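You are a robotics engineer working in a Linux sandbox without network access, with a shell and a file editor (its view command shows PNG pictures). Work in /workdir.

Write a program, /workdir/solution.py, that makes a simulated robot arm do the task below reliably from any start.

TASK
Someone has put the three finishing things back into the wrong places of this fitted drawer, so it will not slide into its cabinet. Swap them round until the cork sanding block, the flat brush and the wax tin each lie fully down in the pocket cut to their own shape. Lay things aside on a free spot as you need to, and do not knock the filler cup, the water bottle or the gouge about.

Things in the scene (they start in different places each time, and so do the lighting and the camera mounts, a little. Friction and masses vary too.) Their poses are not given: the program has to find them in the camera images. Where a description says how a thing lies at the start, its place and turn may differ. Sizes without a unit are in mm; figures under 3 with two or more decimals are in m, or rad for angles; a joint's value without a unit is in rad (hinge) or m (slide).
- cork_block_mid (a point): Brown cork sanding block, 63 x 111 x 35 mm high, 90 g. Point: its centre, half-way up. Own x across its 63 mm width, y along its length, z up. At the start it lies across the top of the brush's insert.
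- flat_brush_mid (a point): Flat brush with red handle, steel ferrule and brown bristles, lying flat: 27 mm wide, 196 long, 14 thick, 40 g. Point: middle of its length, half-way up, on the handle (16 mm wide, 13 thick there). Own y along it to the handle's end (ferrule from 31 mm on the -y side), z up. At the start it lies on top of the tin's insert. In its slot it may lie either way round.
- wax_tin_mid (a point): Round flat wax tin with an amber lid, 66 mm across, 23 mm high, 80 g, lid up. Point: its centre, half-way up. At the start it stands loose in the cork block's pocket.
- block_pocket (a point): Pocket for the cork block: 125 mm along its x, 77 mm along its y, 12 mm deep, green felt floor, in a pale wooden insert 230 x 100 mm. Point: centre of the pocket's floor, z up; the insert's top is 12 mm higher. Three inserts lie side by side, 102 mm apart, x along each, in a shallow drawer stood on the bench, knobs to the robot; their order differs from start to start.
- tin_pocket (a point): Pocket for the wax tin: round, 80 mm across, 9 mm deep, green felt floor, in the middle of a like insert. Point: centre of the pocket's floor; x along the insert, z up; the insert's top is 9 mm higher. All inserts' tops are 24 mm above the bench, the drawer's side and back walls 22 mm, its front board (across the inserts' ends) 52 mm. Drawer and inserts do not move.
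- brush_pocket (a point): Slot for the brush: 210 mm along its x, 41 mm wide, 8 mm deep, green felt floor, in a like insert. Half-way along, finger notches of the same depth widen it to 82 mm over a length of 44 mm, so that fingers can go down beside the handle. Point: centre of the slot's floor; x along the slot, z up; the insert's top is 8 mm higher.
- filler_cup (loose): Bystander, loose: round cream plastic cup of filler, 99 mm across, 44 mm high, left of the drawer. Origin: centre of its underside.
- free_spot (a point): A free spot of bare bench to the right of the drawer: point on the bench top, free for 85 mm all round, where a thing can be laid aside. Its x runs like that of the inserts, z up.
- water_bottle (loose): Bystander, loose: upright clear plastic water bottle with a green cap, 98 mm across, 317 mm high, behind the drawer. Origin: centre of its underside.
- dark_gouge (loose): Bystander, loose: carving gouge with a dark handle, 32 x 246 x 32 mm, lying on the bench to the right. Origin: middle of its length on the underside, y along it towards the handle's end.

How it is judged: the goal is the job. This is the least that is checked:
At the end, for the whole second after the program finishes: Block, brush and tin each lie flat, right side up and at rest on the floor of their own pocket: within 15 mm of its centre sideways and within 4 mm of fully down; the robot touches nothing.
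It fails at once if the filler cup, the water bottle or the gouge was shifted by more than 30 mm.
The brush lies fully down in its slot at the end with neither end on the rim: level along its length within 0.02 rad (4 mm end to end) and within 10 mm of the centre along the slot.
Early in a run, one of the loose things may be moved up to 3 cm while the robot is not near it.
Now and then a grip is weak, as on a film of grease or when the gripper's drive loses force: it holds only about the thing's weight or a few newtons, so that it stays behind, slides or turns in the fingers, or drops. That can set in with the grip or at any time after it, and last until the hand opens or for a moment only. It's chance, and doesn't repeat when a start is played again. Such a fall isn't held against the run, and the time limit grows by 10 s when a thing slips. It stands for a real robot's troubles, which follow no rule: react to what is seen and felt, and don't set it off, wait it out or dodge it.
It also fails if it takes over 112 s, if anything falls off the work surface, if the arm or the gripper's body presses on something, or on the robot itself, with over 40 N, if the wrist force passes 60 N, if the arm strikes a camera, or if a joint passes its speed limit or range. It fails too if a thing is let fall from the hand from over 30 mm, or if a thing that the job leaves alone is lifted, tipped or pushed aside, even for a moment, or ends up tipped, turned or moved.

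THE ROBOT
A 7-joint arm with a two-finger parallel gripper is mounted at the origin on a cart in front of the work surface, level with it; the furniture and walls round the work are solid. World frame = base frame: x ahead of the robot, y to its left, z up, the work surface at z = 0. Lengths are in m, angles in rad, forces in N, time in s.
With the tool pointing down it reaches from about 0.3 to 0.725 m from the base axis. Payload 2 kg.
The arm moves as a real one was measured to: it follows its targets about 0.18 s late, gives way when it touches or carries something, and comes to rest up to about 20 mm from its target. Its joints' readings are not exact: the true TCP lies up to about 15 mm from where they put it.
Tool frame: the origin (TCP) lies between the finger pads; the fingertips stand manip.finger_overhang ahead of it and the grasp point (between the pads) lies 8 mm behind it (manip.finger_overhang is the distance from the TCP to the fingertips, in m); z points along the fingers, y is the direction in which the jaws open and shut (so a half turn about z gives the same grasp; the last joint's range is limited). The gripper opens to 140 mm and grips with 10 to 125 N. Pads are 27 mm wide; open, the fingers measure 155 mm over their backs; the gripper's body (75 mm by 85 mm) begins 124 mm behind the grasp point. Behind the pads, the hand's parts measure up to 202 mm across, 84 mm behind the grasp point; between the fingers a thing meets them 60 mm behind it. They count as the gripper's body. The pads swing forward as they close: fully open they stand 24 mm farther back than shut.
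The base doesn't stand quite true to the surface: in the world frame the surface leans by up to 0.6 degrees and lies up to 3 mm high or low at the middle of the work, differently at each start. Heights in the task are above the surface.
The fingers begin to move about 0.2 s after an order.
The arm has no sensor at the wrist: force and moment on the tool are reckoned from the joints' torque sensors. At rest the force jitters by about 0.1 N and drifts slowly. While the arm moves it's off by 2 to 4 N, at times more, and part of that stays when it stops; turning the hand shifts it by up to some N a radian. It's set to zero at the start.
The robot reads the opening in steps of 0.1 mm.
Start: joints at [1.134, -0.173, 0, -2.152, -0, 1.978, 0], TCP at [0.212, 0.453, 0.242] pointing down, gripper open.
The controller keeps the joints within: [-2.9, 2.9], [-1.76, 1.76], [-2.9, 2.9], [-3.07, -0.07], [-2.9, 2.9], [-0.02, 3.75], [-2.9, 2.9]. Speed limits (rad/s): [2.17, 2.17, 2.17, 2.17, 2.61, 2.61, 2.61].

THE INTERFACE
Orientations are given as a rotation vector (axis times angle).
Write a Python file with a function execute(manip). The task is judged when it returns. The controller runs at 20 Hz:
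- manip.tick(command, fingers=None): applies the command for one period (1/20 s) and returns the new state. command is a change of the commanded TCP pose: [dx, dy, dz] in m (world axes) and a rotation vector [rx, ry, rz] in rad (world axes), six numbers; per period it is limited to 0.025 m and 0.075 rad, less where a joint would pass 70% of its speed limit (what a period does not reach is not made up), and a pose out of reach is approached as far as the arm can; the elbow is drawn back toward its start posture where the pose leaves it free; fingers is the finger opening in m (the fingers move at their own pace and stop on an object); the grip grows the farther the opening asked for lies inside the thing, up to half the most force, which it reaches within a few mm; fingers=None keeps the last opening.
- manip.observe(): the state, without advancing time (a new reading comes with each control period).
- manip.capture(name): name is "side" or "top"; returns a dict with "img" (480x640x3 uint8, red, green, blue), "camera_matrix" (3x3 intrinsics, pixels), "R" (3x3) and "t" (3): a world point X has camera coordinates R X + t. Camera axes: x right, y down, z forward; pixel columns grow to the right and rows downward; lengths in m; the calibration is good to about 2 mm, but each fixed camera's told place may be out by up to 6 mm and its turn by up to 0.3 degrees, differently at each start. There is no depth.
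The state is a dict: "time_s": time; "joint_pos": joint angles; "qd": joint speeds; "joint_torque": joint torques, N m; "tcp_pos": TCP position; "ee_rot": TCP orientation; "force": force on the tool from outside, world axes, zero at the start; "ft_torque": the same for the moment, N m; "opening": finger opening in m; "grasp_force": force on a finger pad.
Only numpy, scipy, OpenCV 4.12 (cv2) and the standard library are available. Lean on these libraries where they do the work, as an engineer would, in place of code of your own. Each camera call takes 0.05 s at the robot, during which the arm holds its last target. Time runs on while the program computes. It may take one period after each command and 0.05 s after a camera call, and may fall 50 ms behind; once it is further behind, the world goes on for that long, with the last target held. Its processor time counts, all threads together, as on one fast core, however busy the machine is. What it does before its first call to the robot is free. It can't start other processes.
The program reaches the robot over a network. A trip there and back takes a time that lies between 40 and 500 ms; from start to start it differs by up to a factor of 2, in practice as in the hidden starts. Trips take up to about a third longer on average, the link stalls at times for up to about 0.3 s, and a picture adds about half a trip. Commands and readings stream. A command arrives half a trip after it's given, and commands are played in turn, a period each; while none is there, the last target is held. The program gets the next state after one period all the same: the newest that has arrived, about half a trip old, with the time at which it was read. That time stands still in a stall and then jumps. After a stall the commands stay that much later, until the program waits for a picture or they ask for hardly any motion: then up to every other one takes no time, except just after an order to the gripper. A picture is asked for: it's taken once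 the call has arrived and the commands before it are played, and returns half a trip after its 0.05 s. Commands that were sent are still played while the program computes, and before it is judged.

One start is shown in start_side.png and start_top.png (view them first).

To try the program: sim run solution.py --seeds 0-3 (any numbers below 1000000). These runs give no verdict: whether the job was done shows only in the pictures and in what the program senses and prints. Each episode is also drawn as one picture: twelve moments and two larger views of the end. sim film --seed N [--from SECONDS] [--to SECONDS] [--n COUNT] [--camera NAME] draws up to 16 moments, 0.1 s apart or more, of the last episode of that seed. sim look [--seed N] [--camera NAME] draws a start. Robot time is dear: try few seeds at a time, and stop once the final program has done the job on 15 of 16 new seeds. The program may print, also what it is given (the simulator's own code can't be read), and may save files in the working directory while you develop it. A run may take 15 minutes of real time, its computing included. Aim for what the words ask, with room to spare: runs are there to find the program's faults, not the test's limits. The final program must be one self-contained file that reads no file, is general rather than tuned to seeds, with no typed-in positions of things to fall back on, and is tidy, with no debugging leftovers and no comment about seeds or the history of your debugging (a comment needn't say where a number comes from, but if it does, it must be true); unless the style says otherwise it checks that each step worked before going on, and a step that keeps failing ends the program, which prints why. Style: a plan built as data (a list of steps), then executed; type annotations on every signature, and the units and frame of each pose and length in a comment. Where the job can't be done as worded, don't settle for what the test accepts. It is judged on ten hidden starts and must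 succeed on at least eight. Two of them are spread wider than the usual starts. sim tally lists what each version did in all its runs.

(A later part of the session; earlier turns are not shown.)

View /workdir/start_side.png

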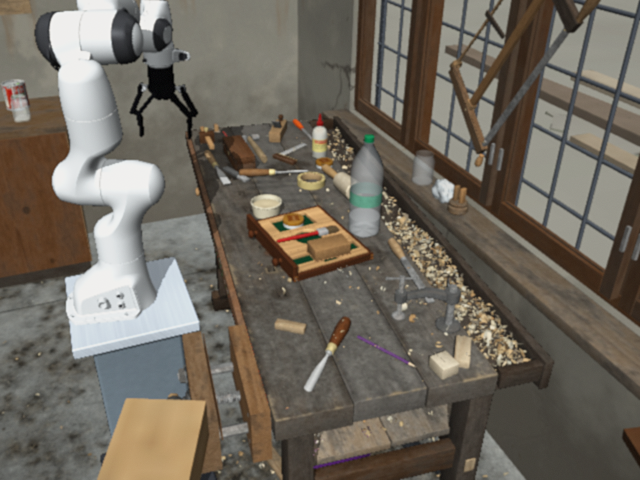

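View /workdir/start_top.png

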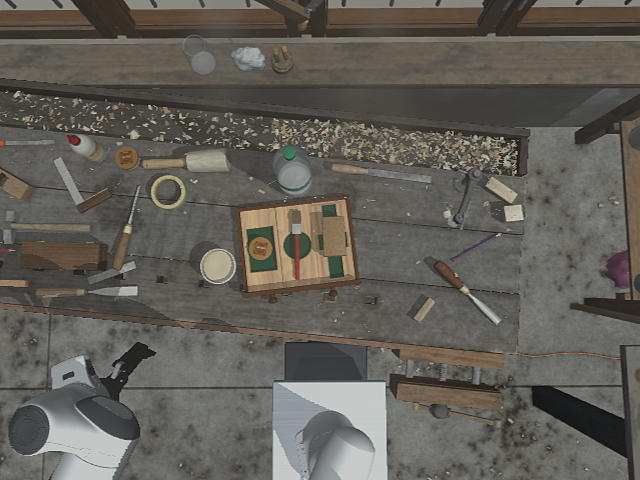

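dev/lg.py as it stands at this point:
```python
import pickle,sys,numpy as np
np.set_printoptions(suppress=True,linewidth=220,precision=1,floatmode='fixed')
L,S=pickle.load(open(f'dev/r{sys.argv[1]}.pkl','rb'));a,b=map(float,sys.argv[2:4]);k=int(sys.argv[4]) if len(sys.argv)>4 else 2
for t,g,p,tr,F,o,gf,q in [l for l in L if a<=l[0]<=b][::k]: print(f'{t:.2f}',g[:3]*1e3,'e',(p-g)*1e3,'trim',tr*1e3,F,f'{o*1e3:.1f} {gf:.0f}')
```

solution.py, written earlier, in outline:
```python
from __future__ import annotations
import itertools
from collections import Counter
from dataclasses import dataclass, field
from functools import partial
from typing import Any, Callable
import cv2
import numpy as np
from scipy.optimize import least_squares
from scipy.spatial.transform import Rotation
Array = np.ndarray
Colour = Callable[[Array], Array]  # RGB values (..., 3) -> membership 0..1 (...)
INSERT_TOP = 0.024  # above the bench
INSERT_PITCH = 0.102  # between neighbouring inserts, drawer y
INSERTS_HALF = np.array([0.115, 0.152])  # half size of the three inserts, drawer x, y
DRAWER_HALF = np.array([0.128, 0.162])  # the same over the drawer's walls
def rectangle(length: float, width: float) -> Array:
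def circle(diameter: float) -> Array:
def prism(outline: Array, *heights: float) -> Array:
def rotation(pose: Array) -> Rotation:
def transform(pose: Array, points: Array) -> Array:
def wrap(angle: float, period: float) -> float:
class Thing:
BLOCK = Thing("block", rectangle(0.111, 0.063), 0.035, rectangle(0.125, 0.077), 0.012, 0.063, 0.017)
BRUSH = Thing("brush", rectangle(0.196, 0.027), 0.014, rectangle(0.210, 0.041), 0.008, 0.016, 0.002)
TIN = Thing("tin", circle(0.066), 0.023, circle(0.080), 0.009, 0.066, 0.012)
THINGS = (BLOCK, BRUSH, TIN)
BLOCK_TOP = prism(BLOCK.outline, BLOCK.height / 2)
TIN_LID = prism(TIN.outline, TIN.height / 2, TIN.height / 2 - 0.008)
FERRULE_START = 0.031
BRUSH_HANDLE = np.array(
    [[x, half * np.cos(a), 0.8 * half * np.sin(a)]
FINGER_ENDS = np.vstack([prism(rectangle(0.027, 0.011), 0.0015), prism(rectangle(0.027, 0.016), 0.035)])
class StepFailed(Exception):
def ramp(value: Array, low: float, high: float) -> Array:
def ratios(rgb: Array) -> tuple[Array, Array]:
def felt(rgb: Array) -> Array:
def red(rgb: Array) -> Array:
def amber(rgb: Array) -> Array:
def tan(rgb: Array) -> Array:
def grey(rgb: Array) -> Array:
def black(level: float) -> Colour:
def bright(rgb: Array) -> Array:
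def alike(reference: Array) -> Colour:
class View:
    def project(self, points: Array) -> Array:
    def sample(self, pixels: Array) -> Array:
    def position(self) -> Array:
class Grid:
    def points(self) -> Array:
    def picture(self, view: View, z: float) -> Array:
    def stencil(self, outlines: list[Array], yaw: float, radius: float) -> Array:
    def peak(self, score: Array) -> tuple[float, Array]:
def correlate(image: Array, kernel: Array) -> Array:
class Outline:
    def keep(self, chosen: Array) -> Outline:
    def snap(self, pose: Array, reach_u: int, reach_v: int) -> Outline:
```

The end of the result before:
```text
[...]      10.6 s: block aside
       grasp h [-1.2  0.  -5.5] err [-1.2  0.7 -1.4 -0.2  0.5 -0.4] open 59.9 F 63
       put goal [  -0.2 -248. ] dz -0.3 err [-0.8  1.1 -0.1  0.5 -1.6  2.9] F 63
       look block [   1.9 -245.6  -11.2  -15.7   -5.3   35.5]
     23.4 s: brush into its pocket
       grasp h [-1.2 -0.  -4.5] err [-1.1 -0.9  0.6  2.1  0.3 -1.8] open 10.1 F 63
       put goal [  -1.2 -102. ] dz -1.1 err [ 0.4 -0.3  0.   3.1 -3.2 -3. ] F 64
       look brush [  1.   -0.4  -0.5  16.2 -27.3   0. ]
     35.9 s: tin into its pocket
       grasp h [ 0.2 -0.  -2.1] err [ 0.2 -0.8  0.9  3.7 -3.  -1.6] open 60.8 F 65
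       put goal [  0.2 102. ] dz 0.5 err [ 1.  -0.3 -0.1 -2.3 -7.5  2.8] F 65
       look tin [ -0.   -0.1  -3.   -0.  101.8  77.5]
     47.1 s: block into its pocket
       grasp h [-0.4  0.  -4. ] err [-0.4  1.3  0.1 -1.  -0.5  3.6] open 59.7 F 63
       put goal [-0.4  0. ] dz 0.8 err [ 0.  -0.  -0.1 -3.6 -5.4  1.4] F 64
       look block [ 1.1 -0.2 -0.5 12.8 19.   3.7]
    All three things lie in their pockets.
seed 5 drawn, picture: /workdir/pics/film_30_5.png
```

```bash
cd /workdir; python3 dev/lg.py 2 30.5 35; echo; python3 dev/lg.py 2 49.5 61.5
cat > dev/ov.py <<'E'
import sys,pickle;sys.path.insert(0,'.')
from solution import *
import solution
np.set_printoptions(suppress=True,linewidth=200,precision=1)
CORN={BLOCK:BLOCK_TOP,BRUSH:BRUSH_HANDLE,TIN:TIN_LID}
def looks(s):
    L,S=pickle.load(open(f'dev/r{s}.pkl','rb'));S=S[8:]
    for a,b in zip(S[::2],S[1::2]):
        yield View(b[1].astype('f4'),b[2],False),View(a[1].astype('f4'),a[2],True),{t:a[4][t.name] for t in THINGS}
def draw(vs,parts,c=(0,-.055,0.02),W=170,k=4):
    r=[]
    for v,h in zip(vs,(100,110)):
        u,w=v.project(np.array(c)).astype(int);o=np.array([u-W//2,w-h//2])
        im=cv2.resize(v.image[o[1]:o[1]+h,o[0]:o[0]+W].astype('u1'),None,fx=k,fy=k,interpolation=cv2.INTER_CUBIC)
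        for pts in parts:
            px=((v.project(pts)-o+.5)*k-.5)*16
            cv2.polylines(im,[cv2.convexHull(px.astype('i4'))],True,(0,255,255),1,cv2.LINE_AA,4)
        r.append(im)
    return np.vstack(r)
if __name__=='__main__':
    ims=[]
    for a in sys.argv[1:]:
        s,i=map(int,a.split(':'));top,side,lanes=list(looks(s))[i];ps={}
        for t in THINGS:
            try: ps[t]=locate(t,top,side,lanes);print(a,t.name,ps[t]*1e3)
            except StepFailed as e: print(a,e)
        ims.append(draw((top,side),[transform(p,CORN[t]) for t,p in ps.items()]))
    while len(ims)%3: ims.append(ims[0]*0)
    cv2.imwrite('dev/a.png',np.vstack([np.hstack(ims[i:i+3]) for i in range(0,len(ims),3)])[...,::-1])
E
python3 dev/ov.py 2:1 2:3 2:4 4:1 4:3 4:4
```

View /workdir/dev/a.png

```text
30.51 [  1.3 -93.8  49.5] e [  1.2  -0.5 -18.3   1.9   3.1  -1.0] trim [ 1.5 -0.7  1.7  2.0 -1.8 -0.5] [-2.2 -2.6 -1.0] 14.5 3
30.61 [  1.3 -93.8  49.5] e [  2.5  -0.3 -11.6   2.0   4.2  -1.5] trim [ 1.5 -0.7  1.7  2.0 -1.8 -0.5] [-2.0 -2.4 -0.6] 9.4 66
30.63 [  1.3 -93.2  49.5] e [ 2.8 -0.8 -9.8  1.9  3.9 -1.5] trim [ 1.5 -0.7  1.7  2.0 -1.8 -0.5] [-2.3 -2.7 -0.3] 9.4 66
30.63 [  1.3 -88.6  49.5] e [ 2.9 -5.4 -9.8  0.8  3.9 -1.5] trim [ 1.5 -0.7  1.7  2.0 -1.8 -0.5] [-2.3 -2.7 -0.3] 9.4 66
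30.91 [  1.2 -80.1  49.5] e [  3.9 -13.7  -0.7  -1.1   0.5  -1.1] trim [ 1.5 -0.7  1.7  2.0 -1.8 -0.5] [-1.6 -2.3 -0.6] 9.4 66
31.01 [  1.1 -68.3  49.5] e [  3.8 -25.5  -0.7  -4.0   1.1  -1.2] trim [ 1.5 -0.7  1.7  2.0 -1.8 -0.5] [-1.7 -2.3 -0.8] 9.4 66
31.11 [  1.0 -53.9  49.5] e [  3.8 -39.7  -0.7  -7.0   1.3  -1.3] trim [ 1.5 -0.7  1.7  2.0 -1.8 -0.5] [-1.5 -2.9 -0.8] 9.4 66
31.21 [  0.8 -37.3  49.5] e [  3.4 -53.6  -0.8 -10.8   1.3  -1.3] trim [ 1.5 -0.7  1.7  2.0 -1.8 -0.5] [-1.7 -3.4 -0.8] 9.4 66
31.31 [  0.6 -19.4  49.5] e [  2.4 -65.4  -0.8 -14.7   1.3  -1.3] trim [ 1.5 -0.7  1.7  2.0 -1.8 -0.5] [-1.5 -2.8 -0.4] 9.4 66
31.41 [ 0.4 -0.6 49.5] e [  1.5 -74.5  -0.7 -17.5   0.7  -1.6] trim [ 1.5 -0.7  1.7  2.0 -1.8 -0.5] [-1.2 -1.9 -0.7] 9.4 66
31.51 [ 0.3 18.3 49.5] e [  0.9 -80.1  -0.5 -18.7   0.2  -2.2] trim [ 1.5 -0.7  1.7  2.0 -1.8 -0.5] [-1.0 -2.1 -1.4] 9.4 66
31.61 [ 0.1 36.7 49.5] e [  0.4 -82.6  -0.4 -18.9  -0.0  -2.7] trim [ 1.5 -0.7  1.7  2.0 -1.8 -0.5] [-1.5 -1.5 -1.6] 9.4 66
31.71 [-0.1 54.0 49.5] e [ -0.0 -82.3  -0.4 -18.4  -0.1  -3.1] trim [ 1.5 -0.7  1.7  2.0 -1.8 -0.5] [-1.7 -1.2 -0.4] 9.4 66
31.81 [-0.2 69.6 49.5] e [ -0.5 -79.4  -0.4 -17.3  -0.1  -3.4] trim [ 1.5 -0.7  1.7  2.0 -1.8 -0.5] [-1.1 -0.9 -0.7] 9.4 66
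31.91 [-0.4 82.8 49.5] e [ -0.9 -73.8  -0.5 -15.6  -0.1  -3.6] trim [ 1.5 -0.7  1.7  2.0 -1.8 -0.5] [-2.2 -0.6 -0.9] 9.4 66
32.01 [-0.5 93.1 49.5] e [ -1.3 -65.4  -0.5 -13.3  -0.1  -3.7] trim [ 1.5 -0.7  1.7  2.0 -1.8 -0.5] [-2.9 -0.8 -1.3] 9.4 66
32.11 [-0.5 99.7 49.5] e [ -1.6 -54.2  -0.6 -10.4  -0.1  -3.7] trim [ 1.5 -0.7  1.7  2.0 -1.8 -0.5] [-1.7 -1.7 -1.9] 9.4 66
32.21 [ -0.5 102.0  49.5] e [ -1.8 -40.1  -0.7  -6.9  -0.0  -3.6] trim [ 1.5 -0.7  1.7  2.0 -1.8 -0.5] [-2.0 -1.1 -1.0] 9.4 66
32.31 [ -0.5 102.0  49.5] e [ -1.8 -25.8  -0.8  -3.4   0.1  -3.5] trim [ 1.5 -0.7  1.7  2.0 -1.8 -0.5] [-1.0 -0.9 -1.1] 9.4 66
32.41 [ -0.5 102.0  49.5] e [ -1.7 -14.0  -1.1  -0.7   0.2  -3.3] trim [ 1.5 -0.7  1.7  2.0 -1.8 -0.5] [-2.2 -1.7 -1.2] 9.4 66
32.48 [ -0.5 102.0  49.5] e [-1.5 -8.0 -1.3  0.7  0.3 -3.1] trim [ 1.5 -0.3  1.8  2.0 -1.8 -0.4] [-3.3 -1.5 -0.3] 9.4 66
32.61 [ -0.5 102.0  49.5] e [-1.0 -0.5 -1.7  2.4  0.8 -2.3] trim [ 1.7  0.3  1.9  1.9 -1.8 -0.1] [-3.4 -2.0 -0.4] 9.4 66
32.71 [ -0.5 102.0  46.5] e [-0.4  1.1  1.1  2.8  1.0 -2.0] trim [ 1.8  0.3  1.9  1.6 -1.9  0.1] [-3.3 -2.0 -0.3] 9.4 66
32.81 [ -0.5 102.0  43.5] e [-0.0  1.3  4.2  2.8  1.0 -1.9] trim [ 1.8  0.2  1.9  1.3 -2.0  0.3] [-3.2 -2.1 -0.5] 9.4 66
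32.91 [ -0.5 102.0  40.5] e [ 0.2  1.4  7.5  2.8  0.7 -1.8] trim [ 1.8  0.0  1.9  1.1 -2.1  0.5] [-3.4 -2.2 -0.3] 9.4 66
33.01 [ -0.5 102.0  37.4] e [ 0.3  1.6 10.7  2.9  0.4 -1.6] trim [ 1.8 -0.1  1.9  0.8 -2.2  0.7] [-3.3 -2.5 -0.2] 9.4 66
33.11 [ -0.5 102.0  34.4] e [-0.0  1.4 12.9  2.8  1.5 -2.5] trim [ 1.8 -0.3  1.9  0.5 -2.2  0.9] [-3.4 -2.1  0.2] 9.4 66
33.21 [ -0.5 102.0  31.4] e [ 0.0  1.3 13.8  2.5  1.3 -2.9] trim [ 1.8 -0.4  1.9  0.2 -2.4  1.2] [-3.3 -2.3 -0.2] 9.4 66
33.31 [ -0.5 102.0  28.4] e [-0.0  0.8 13.4  2.0  0.1 -2.6] trim [ 1.8 -0.6  1.9 -0.1 -2.5  1.5] [-3.4 -2.4 -0.0] 9.4 66
33.41 [ -0.5 102.0  25.3] e [-0.5  0.1 12.5  1.6 -0.2 -2.9] trim [ 1.8 -0.6  1.9 -0.3 -2.5  1.7] [-3.4 -2.1 -0.8] 9.4 66
33.51 [ -0.5 102.0  22.3] e [-0.8 -0.5 12.0  1.2 -0.4 -3.2] trim [ 1.8 -0.6  1.9 -0.4 -2.5  2.0] [-3.1 -1.8 -0.7] 9.4 66
33.61 [ -0.5 102.0  19.3] e [-0.9 -1.0 11.9  0.7 -0.8 -3.5] trim [ 1.9 -0.6  1.9 -0.5 -2.4  2.4] [-3.1 -1.7  0.0] 9.4 66
33.71 [ -0.5 102.0  16.3] e [-0.8 -1.4 12.0  0.3 -1.4 -3.6] trim [ 2.0 -0.5  1.9 -0.6 -2.3  2.7] [-3.0 -2.4  0.4] 9.4 66
33.81 [ -0.5 102.0  13.3] e [-0.6 -1.7 12.2  0.0 -1.9 -3.7] trim [ 2.1 -0.3  1.9 -0.6 -2.2  3.1] [-2.6 -1.8  0.1] 9.4 66
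33.91 [ -0.5 102.0  10.2] e [ 0.2 -1.3 13.7  0.0 -4.4 -2.8] trim [ 2.1 -0.1  1.9 -0.6 -1.9  3.5] [-3.9 -2.6  3.9] 9.4 67
34.01 [ -0.5 102.0   7.2] e [ 1.2 -0.9 16.7  0.1 -7.4 -1.8] trim [ 2.1 -0.0  1.9 -0.6 -1.4  3.7] [-3.2 -2.6  3.2] 9.4 67
34.11 [ -0.5 102.0   5.7] e [  1.9  -0.6  17.6   0.3 -10.0  -0.8] trim [ 1.9  0.1  1.9 -0.7 -0.6  3.9] [-3.3 -2.6  5.0] 9.4 67
34.21 [ -0.5 102.0   9.2] e [  2.8  -0.1  13.6   0.5 -12.9   0.2] trim [ 1.9  0.1  1.9 -0.7 -0.6  3.9] [-3.6 -2.6  5.8] 9.4 67
34.31 [ -0.5 102.0  16.3] e [  3.6   0.3   5.9   0.7 -15.6   1.3] trim [ 1.9  0.1  1.9 -0.7 -0.6  3.9] [-3.6 -2.7  6.9] 9.4 67
34.41 [ -0.5 102.0  22.3] e [  4.4   0.7  -0.6   0.9 -18.2   2.3] trim [ 1.9  0.1  1.9 -0.7 -0.6  3.9] [-3.9 -2.5  8.3] 9.4 67
34.47 [ -0.5 102.0  23.3] e [  4.5   0.8  -1.7   1.0 -18.7   2.4] trim [ 1.9  0.1  1.9 -0.7 -0.6  3.9] [-3.7 -2.7  8.6] 9.4 67
34.61 [ -0.5 102.0  23.3] e [  4.7   0.9  -1.4   1.1 -19.2   2.5] trim [ 1.9  0.1  1.9 -0.7 -0.6  3.9] [-3.7 -2.6  6.4] 9.4 67
34.71 [ -0.5 102.0  23.3] e [  4.9   0.9  -0.3   1.0 -17.9   1.5] trim [ 1.9  0.1  1.9 -0.7 -0.6  3.9] [-1.6 -2.4  1.1] 9.4 67
34.81 [ -0.5 102.0  23.3] e [  3.8   0.7   0.7  -1.5 -11.6  -0.2] trim [ 1.9  0.1  1.9 -0.7 -0.6  3.9] [-1.8 -2.6 -0.7] 9.4 66
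34.91 [ -0.5 102.0  23.3] e [ 2.6  0.6  1.0 -4.4 -6.5 -0.4] trim [ 1.9  0.1  1.9 -0.7 -0.6  3.9] [-1.9 -3.0 -0.8] 9.4 66

49.50 [  -7.0 -237.1   53.0] e [-32.1  34.2  17.8  -3.9  -9.6  -0.2] trim [ 2.4  1.2  1.9  0.0 -3.3  1.8] [-1.3 -2.8 -1.7] 87.0 0
49.60 [  -1.1 -243.6   50.4] e [-24.7  27.3  13.5  -4.3  -6.3   4.4] trim [ 2.4  1.2  1.9  0.0 -3.3  1.8] [-1.0 -1.3 -0.0] 87.0 0
49.70 [   1.0 -245.9   49.5] e [-15.3  18.3   8.5  -3.9  -4.1   6.0] trim [ 2.4  1.2  1.9  0.0 -3.3  1.8] [-0.7 -0.6 -0.4] 87.0 0
49.80 [   1.0 -245.9   49.5] e [-6.5  9.1  3.7 -3.4 -2.0  4.7] trim [ 2.4  1.2  1.9  0.0 -3.3  1.8] [-1.7 -0.4 -1.1] 87.0 0
49.90 [   1.0 -245.9   49.5] e [-1.1  2.6  0.3 -3.3  0.2  1.5] trim [ 2.4  1.2  1.9  0.0 -3.3  1.8] [-1.0 -0.8 -0.3] 87.0 0
50.00 [   1.0 -245.9   49.5] e [ 1.2 -0.4 -1.5 -4.0  1.6 -0.6] trim [ 2.4  1.1  2.0  0.2 -3.4  1.8] [-1.2 -1.2 -0.2] 87.0 0
50.10 [   1.0 -245.9   46.5] e [ 2.0 -0.7  1.3 -4.0  1.6 -0.9] trim [ 2.3  1.2  2.0  0.7 -3.6  1.9] [-1.6 -1.2 -0.4] 87.0 0
50.20 [   1.0 -245.9   43.5] e [ 2.4  0.0  4.4 -2.9  1.0 -0.4] trim [ 2.0  1.3  2.0  1.0 -3.7  2.0] [-1.7 -0.8 -0.1] 87.0 0
50.29 [   1.0 -245.9   40.5] e [ 2.8  0.6  7.2 -2.1  0.0  0.0] trim [ 1.8  1.2  2.0  1.3 -3.8  2.0] [-1.6 -0.6  0.3] 87.0 0
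50.40 [   1.0 -245.9   37.5] e [ 2.8  0.8  8.6 -1.7 -2.4  0.1] trim [ 1.5  1.2  2.0  1.5 -3.7  2.0] [-1.5 -0.5  0.4] 87.0 0
50.50 [   1.0 -245.9   34.5] e [ 1.6  1.0  8.6 -1.4 -3.0  0.0] trim [ 1.2  1.1  2.0  1.7 -3.5  2.0] [-1.5 -0.6  0.3] 87.0 0
50.60 [   1.0 -245.9   31.5] e [ 0.2  1.0  8.1 -1.0 -2.8 -0.2] trim [ 1.1  1.0  2.0  1.8 -3.2  2.0] [-1.2 -0.8 -0.2] 87.0 0
50.70 [   1.0 -245.9   28.4] e [-0.7  0.9  7.8 -0.6 -2.3 -0.5] trim [ 1.1  0.9  2.0  1.9 -2.9  2.0] [-1.0 -1.2 -0.2] 87.0 0
50.80 [   1.0 -245.9   25.4] e [-1.1  0.9  7.7 -0.1 -2.0 -0.9] trim [ 1.2  0.8  2.0  2.0 -2.7  2.1] [-1.0 -0.5 -0.0] 87.0 0
50.90 [   1.0 -245.9   22.4] e [-1.2  0.8  7.8  0.3 -1.8 -1.2] trim [ 1.3  0.7  2.0  2.0 -2.5  2.2] [-0.8 -0.5  0.0] 87.0 0
50.99 [   1.0 -245.9   19.4] e [-1.1  0.8  8.2  0.7 -1.7 -1.4] trim [ 1.4  0.6  2.0  1.9 -2.3  2.3] [-1.3 -0.3  0.5] 87.0 0
51.10 [   1.0 -245.9   16.4] e [-1.0  0.9  8.0  0.8 -1.6 -1.3] trim [ 1.5  0.5  2.0  1.9 -2.1  2.5] [-1.3 -0.3  0.6] 87.0 0
51.20 [   1.0 -245.9   13.4] e [-0.9  1.0  8.0  1.0 -1.4 -1.0] trim [ 1.6  0.4  2.0  1.8 -1.9  2.6] [-1.7  0.2 -0.2] 87.0 0
51.30 [   1.0 -245.9   13.4] e [-0.7  1.1  5.0  1.1 -1.3 -0.7] trim [ 1.7  0.3  2.0  1.7 -1.8  2.7] [-1.5  0.1 -0.5] 87.0 0
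51.40 [   1.0 -245.9   13.4] e [-0.7  1.0  2.1  1.0 -0.9 -0.6] trim [ 1.8  0.2  2.0  1.6 -1.7  2.8] [-1.1 -0.1 -0.7] 87.0 0
51.50 [   1.0 -245.9   13.4] e [-1.3  1.0 -0.2  0.8  1.0 -0.2] trim [ 1.8  0.2  2.0  1.5 -1.6  2.8] [-0.9 -0.5 -0.0] 87.0 0
51.60 [   1.0 -245.9   13.4] e [-1.8  1.1 -1.0  0.5  2.6  0.5] trim [ 1.8  0.2  2.0  1.5 -1.6  2.8] [-0.5 -0.4 -0.1] 87.0 0
51.70 [   1.0 -245.9   13.4] e [-1.8  1.2 -1.1  0.2  2.6  1.2] trim [ 1.8  0.2  2.0  1.5 -1.6  2.8] [-0.6 -0.3  0.1] 87.0 0
51.80 [   1.0 -245.9   13.4] e [-1.8  1.3 -1.1  0.0  2.6  1.9] trim [ 1.8  0.2  2.0  1.5 -1.6  2.8] [-0.7 -0.4 -0.1] 70.9 0
51.90 [   1.0 -245.9   13.4] e [-0.3  1.2  0.6 -0.3 -1.1  2.4] trim [ 1.8  0.2  2.0  1.5 -1.6  2.8] [-0.1  0.1  0.2] 59.8 63
52.00 [   1.0 -245.9   13.4] e [-0.6  1.4 -0.1 -0.4  0.1  3.1] trim [ 1.8  0.2  2.0  1.5 -1.6  2.8] [-0.6  0.1 -0.8] 59.8 63
52.10 [   1.0 -245.9   15.2] e [-0.8  1.5 -2.3 -0.5  0.7  3.7] trim [ 1.8  0.2  2.0  1.5 -1.6  2.8] [-0.7 -0.1  2.5] 59.8 63
52.20 [   1.0 -245.9   19.9] e [-0.8  1.5 -7.0 -0.8  0.6  4.2] trim [ 1.8  0.2  2.0  1.5 -1.6  2.8] [-1.3  0.2  3.2] 59.8 63
52.30 [   1.0 -245.9   26.9] e [ -0.7   1.5 -13.9  -1.1   0.4   4.6] trim [ 1.8  0.2  2.0  1.5 -1.6  2.8] [-0.8  0.1  0.3] 59.8 63
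52.40 [   1.0 -245.9   35.3] e [ -0.5   1.7 -21.7  -1.0   0.9   5.0] trim [ 1.8  0.2  2.0  1.5 -1.6  2.8] [-0.7  0.2 -1.5] 59.8 63
52.50 [   1.0 -245.9   44.2] e [ -0.2   1.9 -27.4   1.2   4.5   5.1] trim [ 1.8  0.2  2.0  1.5 -1.6  2.8] [-0.7 -0.1 -1.4] 59.8 63
52.60 [   1.0 -245.9   53.0] e [  1.2   1.7 -29.5   2.3   6.8   3.8] trim [ 1.8  0.2  2.0  1.5 -1.6  2.8] [-0.8 -0.1 -1.7] 59.8 63
52.70 [   1.0 -245.9   60.7] e [  2.7   1.8 -28.2   2.6   7.1   3.0] trim [ 1.8  0.2  2.0  1.5 -1.6  2.8] [-1.2 -1.5 -1.8] 59.8 63
52.80 [   1.0 -245.9   66.7] e [  3.7   2.0 -24.3   2.7   6.4   2.8] trim [ 1.8  0.2  2.0  1.5 -1.6  2.8] [-1.6 -1.8 -1.8] 59.8 63
52.90 [   1.0 -245.9   70.1] e [  4.0   2.4 -18.2   2.8   5.4   2.9] trim [ 1.8  0.2  2.0  1.5 -1.6  2.8] [-1.7 -2.0 -1.5] 59.8 63
53.00 [   1.0 -245.9   70.5] e [  4.0   2.7 -10.6   2.8   4.3   3.2] trim [ 1.8  0.2  2.0  1.5 -1.6  2.8] [-1.7 -2.3 -0.7] 59.8 63
53.09 [   1.0 -245.9   70.5] e [ 3.8  2.8 -5.3  2.7  3.1  3.3] trim [ 1.8  0.2  2.0  1.5 -1.6  2.8] [-1.9 -1.8 -1.3] 59.8 63
53.20 [   1.0 -245.9   70.5] e [ 3.5  2.8 -2.0  2.5  2.1  3.4] trim [ 1.8  0.2  2.0  1.5 -1.6  2.8] [-2.0 -1.8 -1.6] 59.8 63
53.30 [   1.0 -243.9   70.5] e [ 3.4  0.6 -1.4  2.3  2.1  3.3] trim [ 1.8  0.2  2.0  1.5 -1.6  2.8] [-1.9 -1.6 -1.9] 59.8 63
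53.40 [   1.0 -238.3   70.5] e [ 3.2 -5.1 -1.5  2.6  2.8  3.3] trim [ 1.8  0.2  2.0  1.5 -1.6  2.8] [-2.0 -1.4 -2.1] 59.8 63
53.50 [   0.9 -229.4   70.5] e [  3.3 -13.2  -1.5   2.7   2.8   3.4] trim [ 1.8  0.2  2.0  1.5 -1.6  2.8] [-2.0 -1.9 -2.5] 59.8 63
53.60 [   0.8 -217.8   70.5] e [  3.4 -21.5  -1.7   2.6   3.4   3.5] trim [ 1.8  0.2  2.0  1.5 -1.6  2.8] [-2.0 -1.7 -2.0] 59.8 63
53.70 [   0.8 -203.7   70.5] e [  2.3 -29.0  -2.8   2.5   6.2   3.7] trim [ 1.8  0.2  2.0  1.5 -1.6  2.8] [-2.4 -1.7 -1.2] 59.8 63
53.80 [   0.6 -187.8   70.5] e [  0.7 -35.8  -3.9   2.2   9.4   3.2] trim [ 1.8  0.2  2.0  1.5 -1.6  2.8] [-1.4 -0.8 -1.3] 59.8 63
53.90 [   0.5 -170.3   70.5] e [ -0.1 -41.4  -4.4   2.1  10.4   1.9] trim [ 1.8  0.2  2.0  1.5 -1.6  2.8] [-2.1 -1.8 -0.9] 59.8 63
54.00 [   0.4 -151.8   70.5] e [  0.0 -45.2  -4.6   2.5   9.1   0.4] trim [ 1.8  0.2  2.0  1.5 -1.6  2.8] [-1.7 -2.4 -0.7] 59.8 63
54.10 [   0.3 -132.6   70.5] e [  0.1 -47.3  -4.6   3.3   8.1  -0.7] trim [ 1.8  0.2  2.0  1.5 -1.6  2.8] [-2.0 -2.4 -0.9] 59.8 63
54.20 [   0.2 -113.2   70.5] e [ -0.3 -48.2  -4.6   4.1   7.3  -1.5] trim [ 1.8  0.2  2.0  1.5 -1.6  2.8] [-2.3 -2.2 -0.8] 59.8 63
54.30 [  0.0 -94.1  70.5] e [ -1.4 -48.2  -4.7   4.7   6.5  -2.2] trim [ 1.8  0.2  2.0  1.5 -1.6  2.8] [-2.2 -1.9 -0.8] 59.8 63
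54.40 [ -0.1 -75.5  70.5] e [ -3.2 -47.7  -4.6   5.2   5.7  -2.9] trim [ 1.8  0.2  2.0  1.5 -1.6  2.8] [-1.3 -2.6 -1.2] 59.8 63
54.50 [ -0.2 -58.1  70.5] e [ -3.3 -46.2  -3.2   5.7   1.8  -2.8] trim [ 1.8  0.2  2.0  1.5 -1.6  2.8] [-1.9 -1.6 -1.6] 59.8 63
54.60 [ -0.3 -42.1  70.5] e [ -1.2 -43.1  -1.6   5.8  -3.8  -1.1] trim [ 1.8  0.2  2.0  1.5 -1.6  2.8] [-1.3 -3.2 -1.3] 59.8 63
54.70 [ -0.4 -28.1  70.5] e [ -0.2 -38.7  -1.0   5.7  -4.5   0.7] trim [ 1.8  0.2  2.0  1.5 -1.6  2.8] [-1.8 -2.3 -1.0] 59.8 63
54.80 [ -0.5 -16.5  70.5] e [ -0.5 -33.5  -1.2   5.5  -1.2   1.3] trim [ 1.8  0.2  2.0  1.5 -1.6  2.8] [-3.1 -1.4 -0.9] 59.8 63
54.90 [-0.5 -7.6 70.5] e [ -0.7 -27.1  -1.4   5.0   0.8   1.5] trim [ 1.8  0.2  2.0  1.5 -1.6  2.8] [-1.8 -1.5 -1.1] 59.8 63
55.00 [-0.6 -2.0 70.5] e [ -0.8 -19.6  -1.7   4.5   1.7   1.5] trim [ 1.8  0.2  2.0  1.5 -1.6  2.8] [-2.6 -1.9 -0.8] 59.8 63
55.10 [-0.6  0.0 70.5] e [ -0.8 -11.0  -1.9   3.7   2.1   1.5] trim [ 1.8  0.2  2.0  1.5 -1.6  2.8] [-2.9 -1.6 -1.1] 59.8 63
55.20 [-0.6  0.0 70.5] e [-0.6 -3.4 -2.0  3.0  2.2  1.7] trim [ 1.8  0.2  2.0  1.5 -1.6  2.8] [-2.0 -1.4 -0.2] 59.8 63
55.30 [-0.6  0.0 70.5] e [-0.4  1.1 -2.1  2.7  2.4  2.2] trim [ 1.8  0.2  2.0  1.5 -1.6  2.8] [-2.9 -0.5 -0.2] 59.8 63
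55.40 [-0.6  0.0 70.5] e [-0.1  2.7 -2.3  2.6  2.5  2.5] trim [ 1.8  0.1  2.1  1.4 -1.7  2.7] [-2.6 -0.8 -0.2] 59.8 63
55.50 [-0.6  0.0 70.5] e [ 0.1  2.9 -2.2  2.5  2.5  2.6] trim [ 1.8 -0.2  2.3  1.1 -2.0  2.4] [-2.7 -1.0 -0.4] 59.8 63
55.60 [-0.6  0.0 70.5] e [ 0.2  2.9 -2.2  2.5  2.5  2.6] trim [ 1.8 -0.5  2.5  0.8 -2.3  2.2] [-2.6 -1.0 -0.5] 59.8 63
55.70 [-0.6  0.0 70.5] e [ 0.3  2.6 -2.2  2.2  2.4  2.4] trim [ 1.8 -0.8  2.8  0.6 -2.5  1.9] [-2.8 -1.0 -0.3] 59.8 63
55.80 [-0.6  0.0 70.5] e [ 0.4  2.2 -2.3  1.5  2.3  2.0] trim [ 1.8 -1.1  3.0  0.4 -2.8  1.7] [-2.5 -1.1 -0.3] 59.8 63
55.86 [-0.6  0.0 70.5] e [ 0.5  1.9 -2.3  1.0  2.3  1.7] trim [ 1.7 -1.3  3.2  0.2 -3.0  1.5] [-2.4 -1.3  0.3] 59.8 63
55.86 [-0.6  0.0 70.5] e [ 0.5  1.9 -2.3  1.0  2.3  1.7] trim [ 1.7 -1.5  3.5  0.1 -3.2  1.3] [-2.4 -1.3  0.3] 59.8 63
56.10 [-0.6  0.0 69.0] e [ 0.8  1.0 -0.8 -0.0  1.9  0.4] trim [ 1.6 -1.6  3.6  0.1 -3.5  1.2] [-2.9 -1.2  0.0] 59.8 63
56.20 [-0.6  0.0 66.0] e [ 0.9  0.9  2.2 -0.1  1.9  0.3] trim [ 1.5 -1.7  3.6  0.1 -3.7  1.1] [-2.7 -1.0  0.0] 59.8 63
56.30 [-0.6  0.0 63.0] e [ 0.9  0.7  5.2 -0.3  1.8 -0.1] trim [ 1.4 -1.8  3.6  0.1 -3.9  1.1] [-2.7 -1.0 -0.2] 59.8 63
56.40 [-0.6  0.0 60.0] e [ 0.9  0.4  8.1 -0.6  1.8 -0.6] trim [ 1.3 -1.9  3.6  0.1 -4.0  1.1] [-2.5 -1.2 -0.1] 59.8 63
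56.50 [-0.6  0.0 57.0] e [-0.0 -0.3 10.2 -1.0  3.3 -1.7] trim [ 1.3 -1.9  3.6  0.2 -4.3  1.2] [-2.4 -0.6 -0.5] 59.8 63
56.60 [-0.6  0.0 54.0] e [-0.7 -0.9 11.3 -1.3  2.1 -1.7] trim [ 1.3 -1.9  3.6  0.3 -4.6  1.4] [-2.3 -1.0 -0.0] 59.8 63
56.70 [-0.6  0.0 50.9] e [-1.3 -1.3 11.7 -1.5  0.6 -1.4] trim [ 1.4 -1.8  3.6  0.5 -4.8  1.6] [-2.0 -0.9 -0.2] 59.8 63
56.80 [-0.6  0.0 47.9] e [-1.8 -1.5 11.7 -1.5 -0.1 -1.1] trim [ 1.5 -1.6  3.6  0.6 -4.8  1.7] [-2.4 -1.7 -0.8] 59.8 63
56.90 [-0.6  0.0 44.9] e [-2.0 -1.5 11.4 -1.4 -0.4 -0.9] trim [ 1.7 -1.5  3.6  0.8 -4.8  1.8] [-1.9 -1.5 -1.5] 59.8 63
57.00 [-0.6  0.0 41.9] e [-2.1 -1.5 11.2 -1.4 -0.6 -0.7] trim [ 1.9 -1.3  3.6  0.9 -4.7  1.9] [-1.7 -1.8 -1.4] 59.8 63
57.10 [-0.6  0.0 38.9] e [-2.0 -1.3 11.2 -1.3 -0.8 -0.4] trim [ 2.1 -1.2  3.6  1.0 -4.7  2.0] [-1.6 -1.5 -1.1] 59.8 63
57.20 [-0.6  0.0 35.9] e [-1.9 -1.2 11.2 -1.2 -0.8 -0.3] trim [ 2.3 -1.0  3.6  1.2 -4.6  2.0] [-1.8 -1.7 -1.6] 59.8 63
57.30 [-0.6  0.0 32.9] e [-1.7 -1.1 11.3 -1.2 -0.9 -0.1] trim [ 2.5 -0.9  3.6  1.3 -4.5  2.0] [-1.9 -2.2 -1.0] 59.8 63
57.40 [-0.6  0.0 29.8] e [-1.5 -0.9 11.3 -1.2 -0.9  0.1] trim [ 2.7 -0.8  3.6  1.4 -4.4  2.0] [-2.0 -1.8 -1.2] 59.8 63
57.50 [-0.6  0.0 26.8] e [-1.3 -0.8 11.4 -1.2 -0.9  0.2] trim [ 2.9 -0.7  3.6  1.5 -4.3  2.0] [-1.9 -1.5 -1.0] 59.8 63
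57.60 [-0.6  0.0 23.8] e [-1.1 -0.7 11.4 -1.2 -0.8  0.3] trim [ 3.0 -0.6  3.6  1.7 -4.2  2.0] [-2.0 -1.3 -1.6] 59.8 63
57.70 [-0.6  0.0 20.8] e [-0.9 -0.7 11.4 -1.3 -0.7  0.3] trim [ 3.1 -0.6  3.6  1.8 -4.1  2.0] [-2.1 -1.1 -1.4] 59.8 63
57.80 [-0.6  0.0 17.8] e [-0.7 -0.6 11.4 -1.3 -0.6  0.4] trim [ 3.2 -0.5  3.6  1.9 -4.1  1.9] [-1.8 -0.8 -0.7] 59.8 63
57.90 [-0.6  0.0 14.8] e [-0.6 -0.6 11.4 -1.4 -0.5  0.4] trim [ 3.3 -0.4  3.6  2.1 -4.0  1.9] [-1.9 -1.2 -0.4] 59.8 63
58.00 [-0.6  0.0 13.3] e [-0.0 -0.3 11.3 -1.2 -1.8  0.7] trim [ 3.3 -0.4  3.6  2.2 -3.9  1.9] [-3.9 -1.2  4.0] 59.8 63
58.02 [-0.6  0.0 13.3] e [-0.0 -0.3 11.2 -1.0 -2.0  0.6] trim [ 3.3 -0.4  3.6  2.3 -3.7  1.8] [-4.3 -1.5  2.6] 59.8 63
58.20 [-0.6  0.0 14.1] e [ 0.0 -0.3 10.3 -0.8 -2.5 -0.0] trim [ 3.3 -0.3  3.6  2.4 -3.6  1.8] [-5.2 -1.3  6.6] 59.8 63
58.30 [-0.6  0.0 18.9] e [-0.0 -0.3  5.5 -0.8 -2.6 -0.4] trim [ 3.3 -0.3  3.6  2.4 -3.6  1.8] [-5.4 -1.3  7.5] 59.8 64
58.40 [-0.6  0.0 23.6] e [-0.0 -0.3  0.8 -0.7 -2.7 -0.7] trim [ 3.3 -0.3  3.6  2.4 -3.6  1.8] [-5.3 -1.3  7.5] 59.8 64
58.50 [-0.6  0.0 24.4] e [-0.0 -0.3 -0.1 -0.6 -2.8 -1.0] trim [ 3.3 -0.3  3.6  2.4 -3.6  1.8] [-5.1 -1.5  7.4] 59.8 64
58.60 [-0.6  0.0 24.4] e [ 0.0 -0.3 -0.0 -0.5 -3.0 -1.0] trim [ 3.3 -0.3  3.6  2.4 -3.6  1.8] [-4.6 -1.3  4.7] 59.8 63
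58.70 [-0.6  0.0 24.4] e [ 0.2 -0.2  0.1 -0.5 -3.2 -1.0] trim [ 3.3 -0.3  3.6  2.4 -3.6  1.8] [-2.8 -1.1 -0.7] 59.8 63
58.80 [-0.6  0.0 24.4] e [ 0.3 -0.2  0.5 -0.5 -2.5 -1.2] trim [ 3.3 -0.3  3.6  2.4 -3.6  1.8] [-3.0 -1.1 -1.0] 59.8 63
58.90 [-0.6  0.0 24.4] e [ 0.7 -0.1  1.0 -0.6 -2.3 -1.4] trim [ 3.3 -0.3  3.6  2.4 -3.6  1.8] [-3.4 -1.1  0.1] 67.8 0
59.00 [-0.6  0.0 24.4] e [ 1.7  0.2  1.9 -0.7 -3.4 -1.0] trim [ 3.3 -0.3  3.6  2.4 -3.6  1.8] [-2.8 -1.2 -0.1] 75.0 0
59.10 [-0.6  0.0 25.4] e [ 2.3  0.3  1.5 -0.9 -4.2 -0.8] trim [ 3.3 -0.3  3.6  2.4 -3.6  1.8] [-2.5 -1.1 -0.1] 75.0 0
59.20 [-0.6  0.0 32.0] e [ 2.6  0.2 -4.9 -1.1 -4.4 -1.0] trim [ 3.3 -0.3  3.6  2.4 -3.6  1.8] [-2.7 -0.8 -0.5] 75.0 0
59.30 [-0.6  0.0 42.8] e [  2.6   0.2 -15.7  -1.0  -4.4  -1.2] trim [ 3.3 -0.3  3.6  2.4 -3.6  1.8] [-2.8 -0.8 -0.4] 75.0 0
59.40 [-0.6  0.0 55.4] e [  2.6   0.1 -28.4  -1.0  -4.3  -1.6] trim [ 3.3 -0.3  3.6  2.4 -3.6  1.8] [-2.6 -0.8 -0.3] 75.0 0
59.50 [-0.6  0.0 67.5] e [  2.6   0.1 -39.7  -0.9  -2.6  -2.3] trim [ 3.3 -0.3  3.6  2.4 -3.6  1.8] [-2.8 -1.1 -1.2] 75.0 0
59.60 [-0.6  0.0 76.5] e [  3.2   0.3 -45.0  -1.0   0.1  -3.7] trim [ 3.3 -0.3  3.6  2.4 -3.6  1.8] [-2.4 -1.4 -1.2] 75.0 0
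59.70 [-0.6  0.0 80.0] e [  4.3   0.6 -40.2  -0.6   2.1  -4.7] trim [ 3.3 -0.3  3.6  2.4 -3.6  1.8] [-2.1 -0.9 -0.8] 75.0 0
59.80 [-5.1 -0.4 81.3] e [ 10.0   1.4 -29.2  -0.2   2.2  -4.6] trim [ 3.3 -0.3  3.6  2.4 -3.6  1.8] [-1.1 -1.1 -0.1] 75.0 0
59.90 [-17.4  -1.4  84.8] e [ 23.4   2.8 -19.3   0.1   0.5  -3.8] trim [ 3.3 -0.3  3.6  2.4 -3.6  1.8] [-1.5 -1.1  0.6] 75.0 0
59.99 [-35.9  -3.0  90.1] e [ 42.3   4.4 -14.4   0.2  -2.2  -2.9] trim [ 3.3 -0.3  3.6  2.4 -3.6  1.8] [-1.8 -1.8  0.5] 75.0 0
60.10 [-59.0  -5.0  96.7] e [ 65.3   6.6 -14.2   0.0  -6.8  -1.3] trim [ 3.3 -0.3  3.6  2.4 -3.6  1.8] [-1.8 -1.0  0.3] 75.0 0
60.20 [-84.9  -7.2 104.2] e [ 86.1   8.5 -20.3   2.2  -6.0  -1.7] trim [ 3.3 -0.3  3.6  2.4 -3.6  1.8] [-2.0 -1.5 -0.2] 75.0 0
60.30 [-112.1   -9.6  112.0] e [101.3   9.8 -27.9   5.0   0.0  -4.5] trim [ 3.3 -0.3  3.6  2.4 -3.6  1.8] [-2.0 -2.2 -1.2] 75.0 0
60.40 [-138.8  -11.8  119.6] e [111.3  11.0 -33.0   5.5   3.9  -7.1] trim [ 3.3 -0.3  3.6  2.4 -3.6  1.8] [-0.8 -1.7 -0.5] 75.0 0
60.50 [-163.6  -14.0  126.7] e [116.0  12.3 -34.1   5.4   2.4  -7.5] trim [ 3.3 -0.3  3.6  2.4 -3.6  1.8] [-0.9 -1.0 -0.1] 75.0 0
60.60 [-184.5  -15.8  132.7] e [114.8  13.5 -31.7   5.3  -4.6  -5.1] trim [ 3.3 -0.3  3.6  2.4 -3.6  1.8] [ 0.1 -1.7 -0.1] 75.0 0
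60.70 [-200.2  -17.1  137.2] e [104.5  13.6 -26.9   5.5  -7.9  -4.2] trim [ 3.3 -0.3  3.6  2.4 -3.6  1.8] [-1.9 -1.0 -1.2] 75.0 0
60.80 [-208.8  -17.8  139.7] e [ 85.4  12.2 -20.1   5.8  -6.9  -5.4] trim [ 3.3 -0.3  3.6  2.4 -3.6  1.8] [-1.1 -1.4 -0.9] 75.0 0
60.90 [-209.9  -17.9  140.0] e [ 58.3   8.7 -11.7   5.6   0.5  -9.7] trim [ 3.3 -0.3  3.6  2.4 -3.6  1.8] [-2.3 -2.2 -0.0] 75.0 0
2:1 block [   1.  -245.9   19.    17.7    4.2  -14.1]
2:1 brush [  1.3 -93.8  31.5 -48.  -41.8  -0. ]
2:1 tin [ 21.7  -0.1  20.6  -0.  -14.7  14.9]
2:3 block [   1.  -245.9   19.    17.2    4.5  -14.4]
2:3 brush [  3.4 104.6  21.6 -13.3 -23.5  -0. ]
2:3 tin [   0.3 -100.    26.4    0.   128.8   41. ]
2:4 block [ 4.6  0.  30.4 -8.5  1.1  6.2]
2:4 brush [  3.4 104.8  21.5 -11.7 -23.7  -0. ]
2:4 tin [   1.1 -100.3   25.3   -0.    39.    12.8]
4:1 block [   2.9 -248.6   19.1    4.8  -11.5   35.3]
4:1 brush [ 14.7 -97.9  33.1   5.8 -67.6  -0. ]
4:1 tin [  0.3 102.9  22.1   0.   -5.7 139.6]
4:3 block [   2.9 -248.5   19.     4.   -11.8   35.4]
4:3 brush [  2.6  -1.2  22.6  -1.3 -40.3  -0. ]
4:3 tin [  -0.9 -100.8   28.3   -0.   177.1   71.1]
4:4 block [  5.1 100.   28.    2.9   1.8 -12.8]
4:4 brush [  2.6  -1.2  22.6  -1.8 -40.3   0. ]
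4:4 tin [  -1.  -100.6   27.2   -0.   190.   114.6]
```

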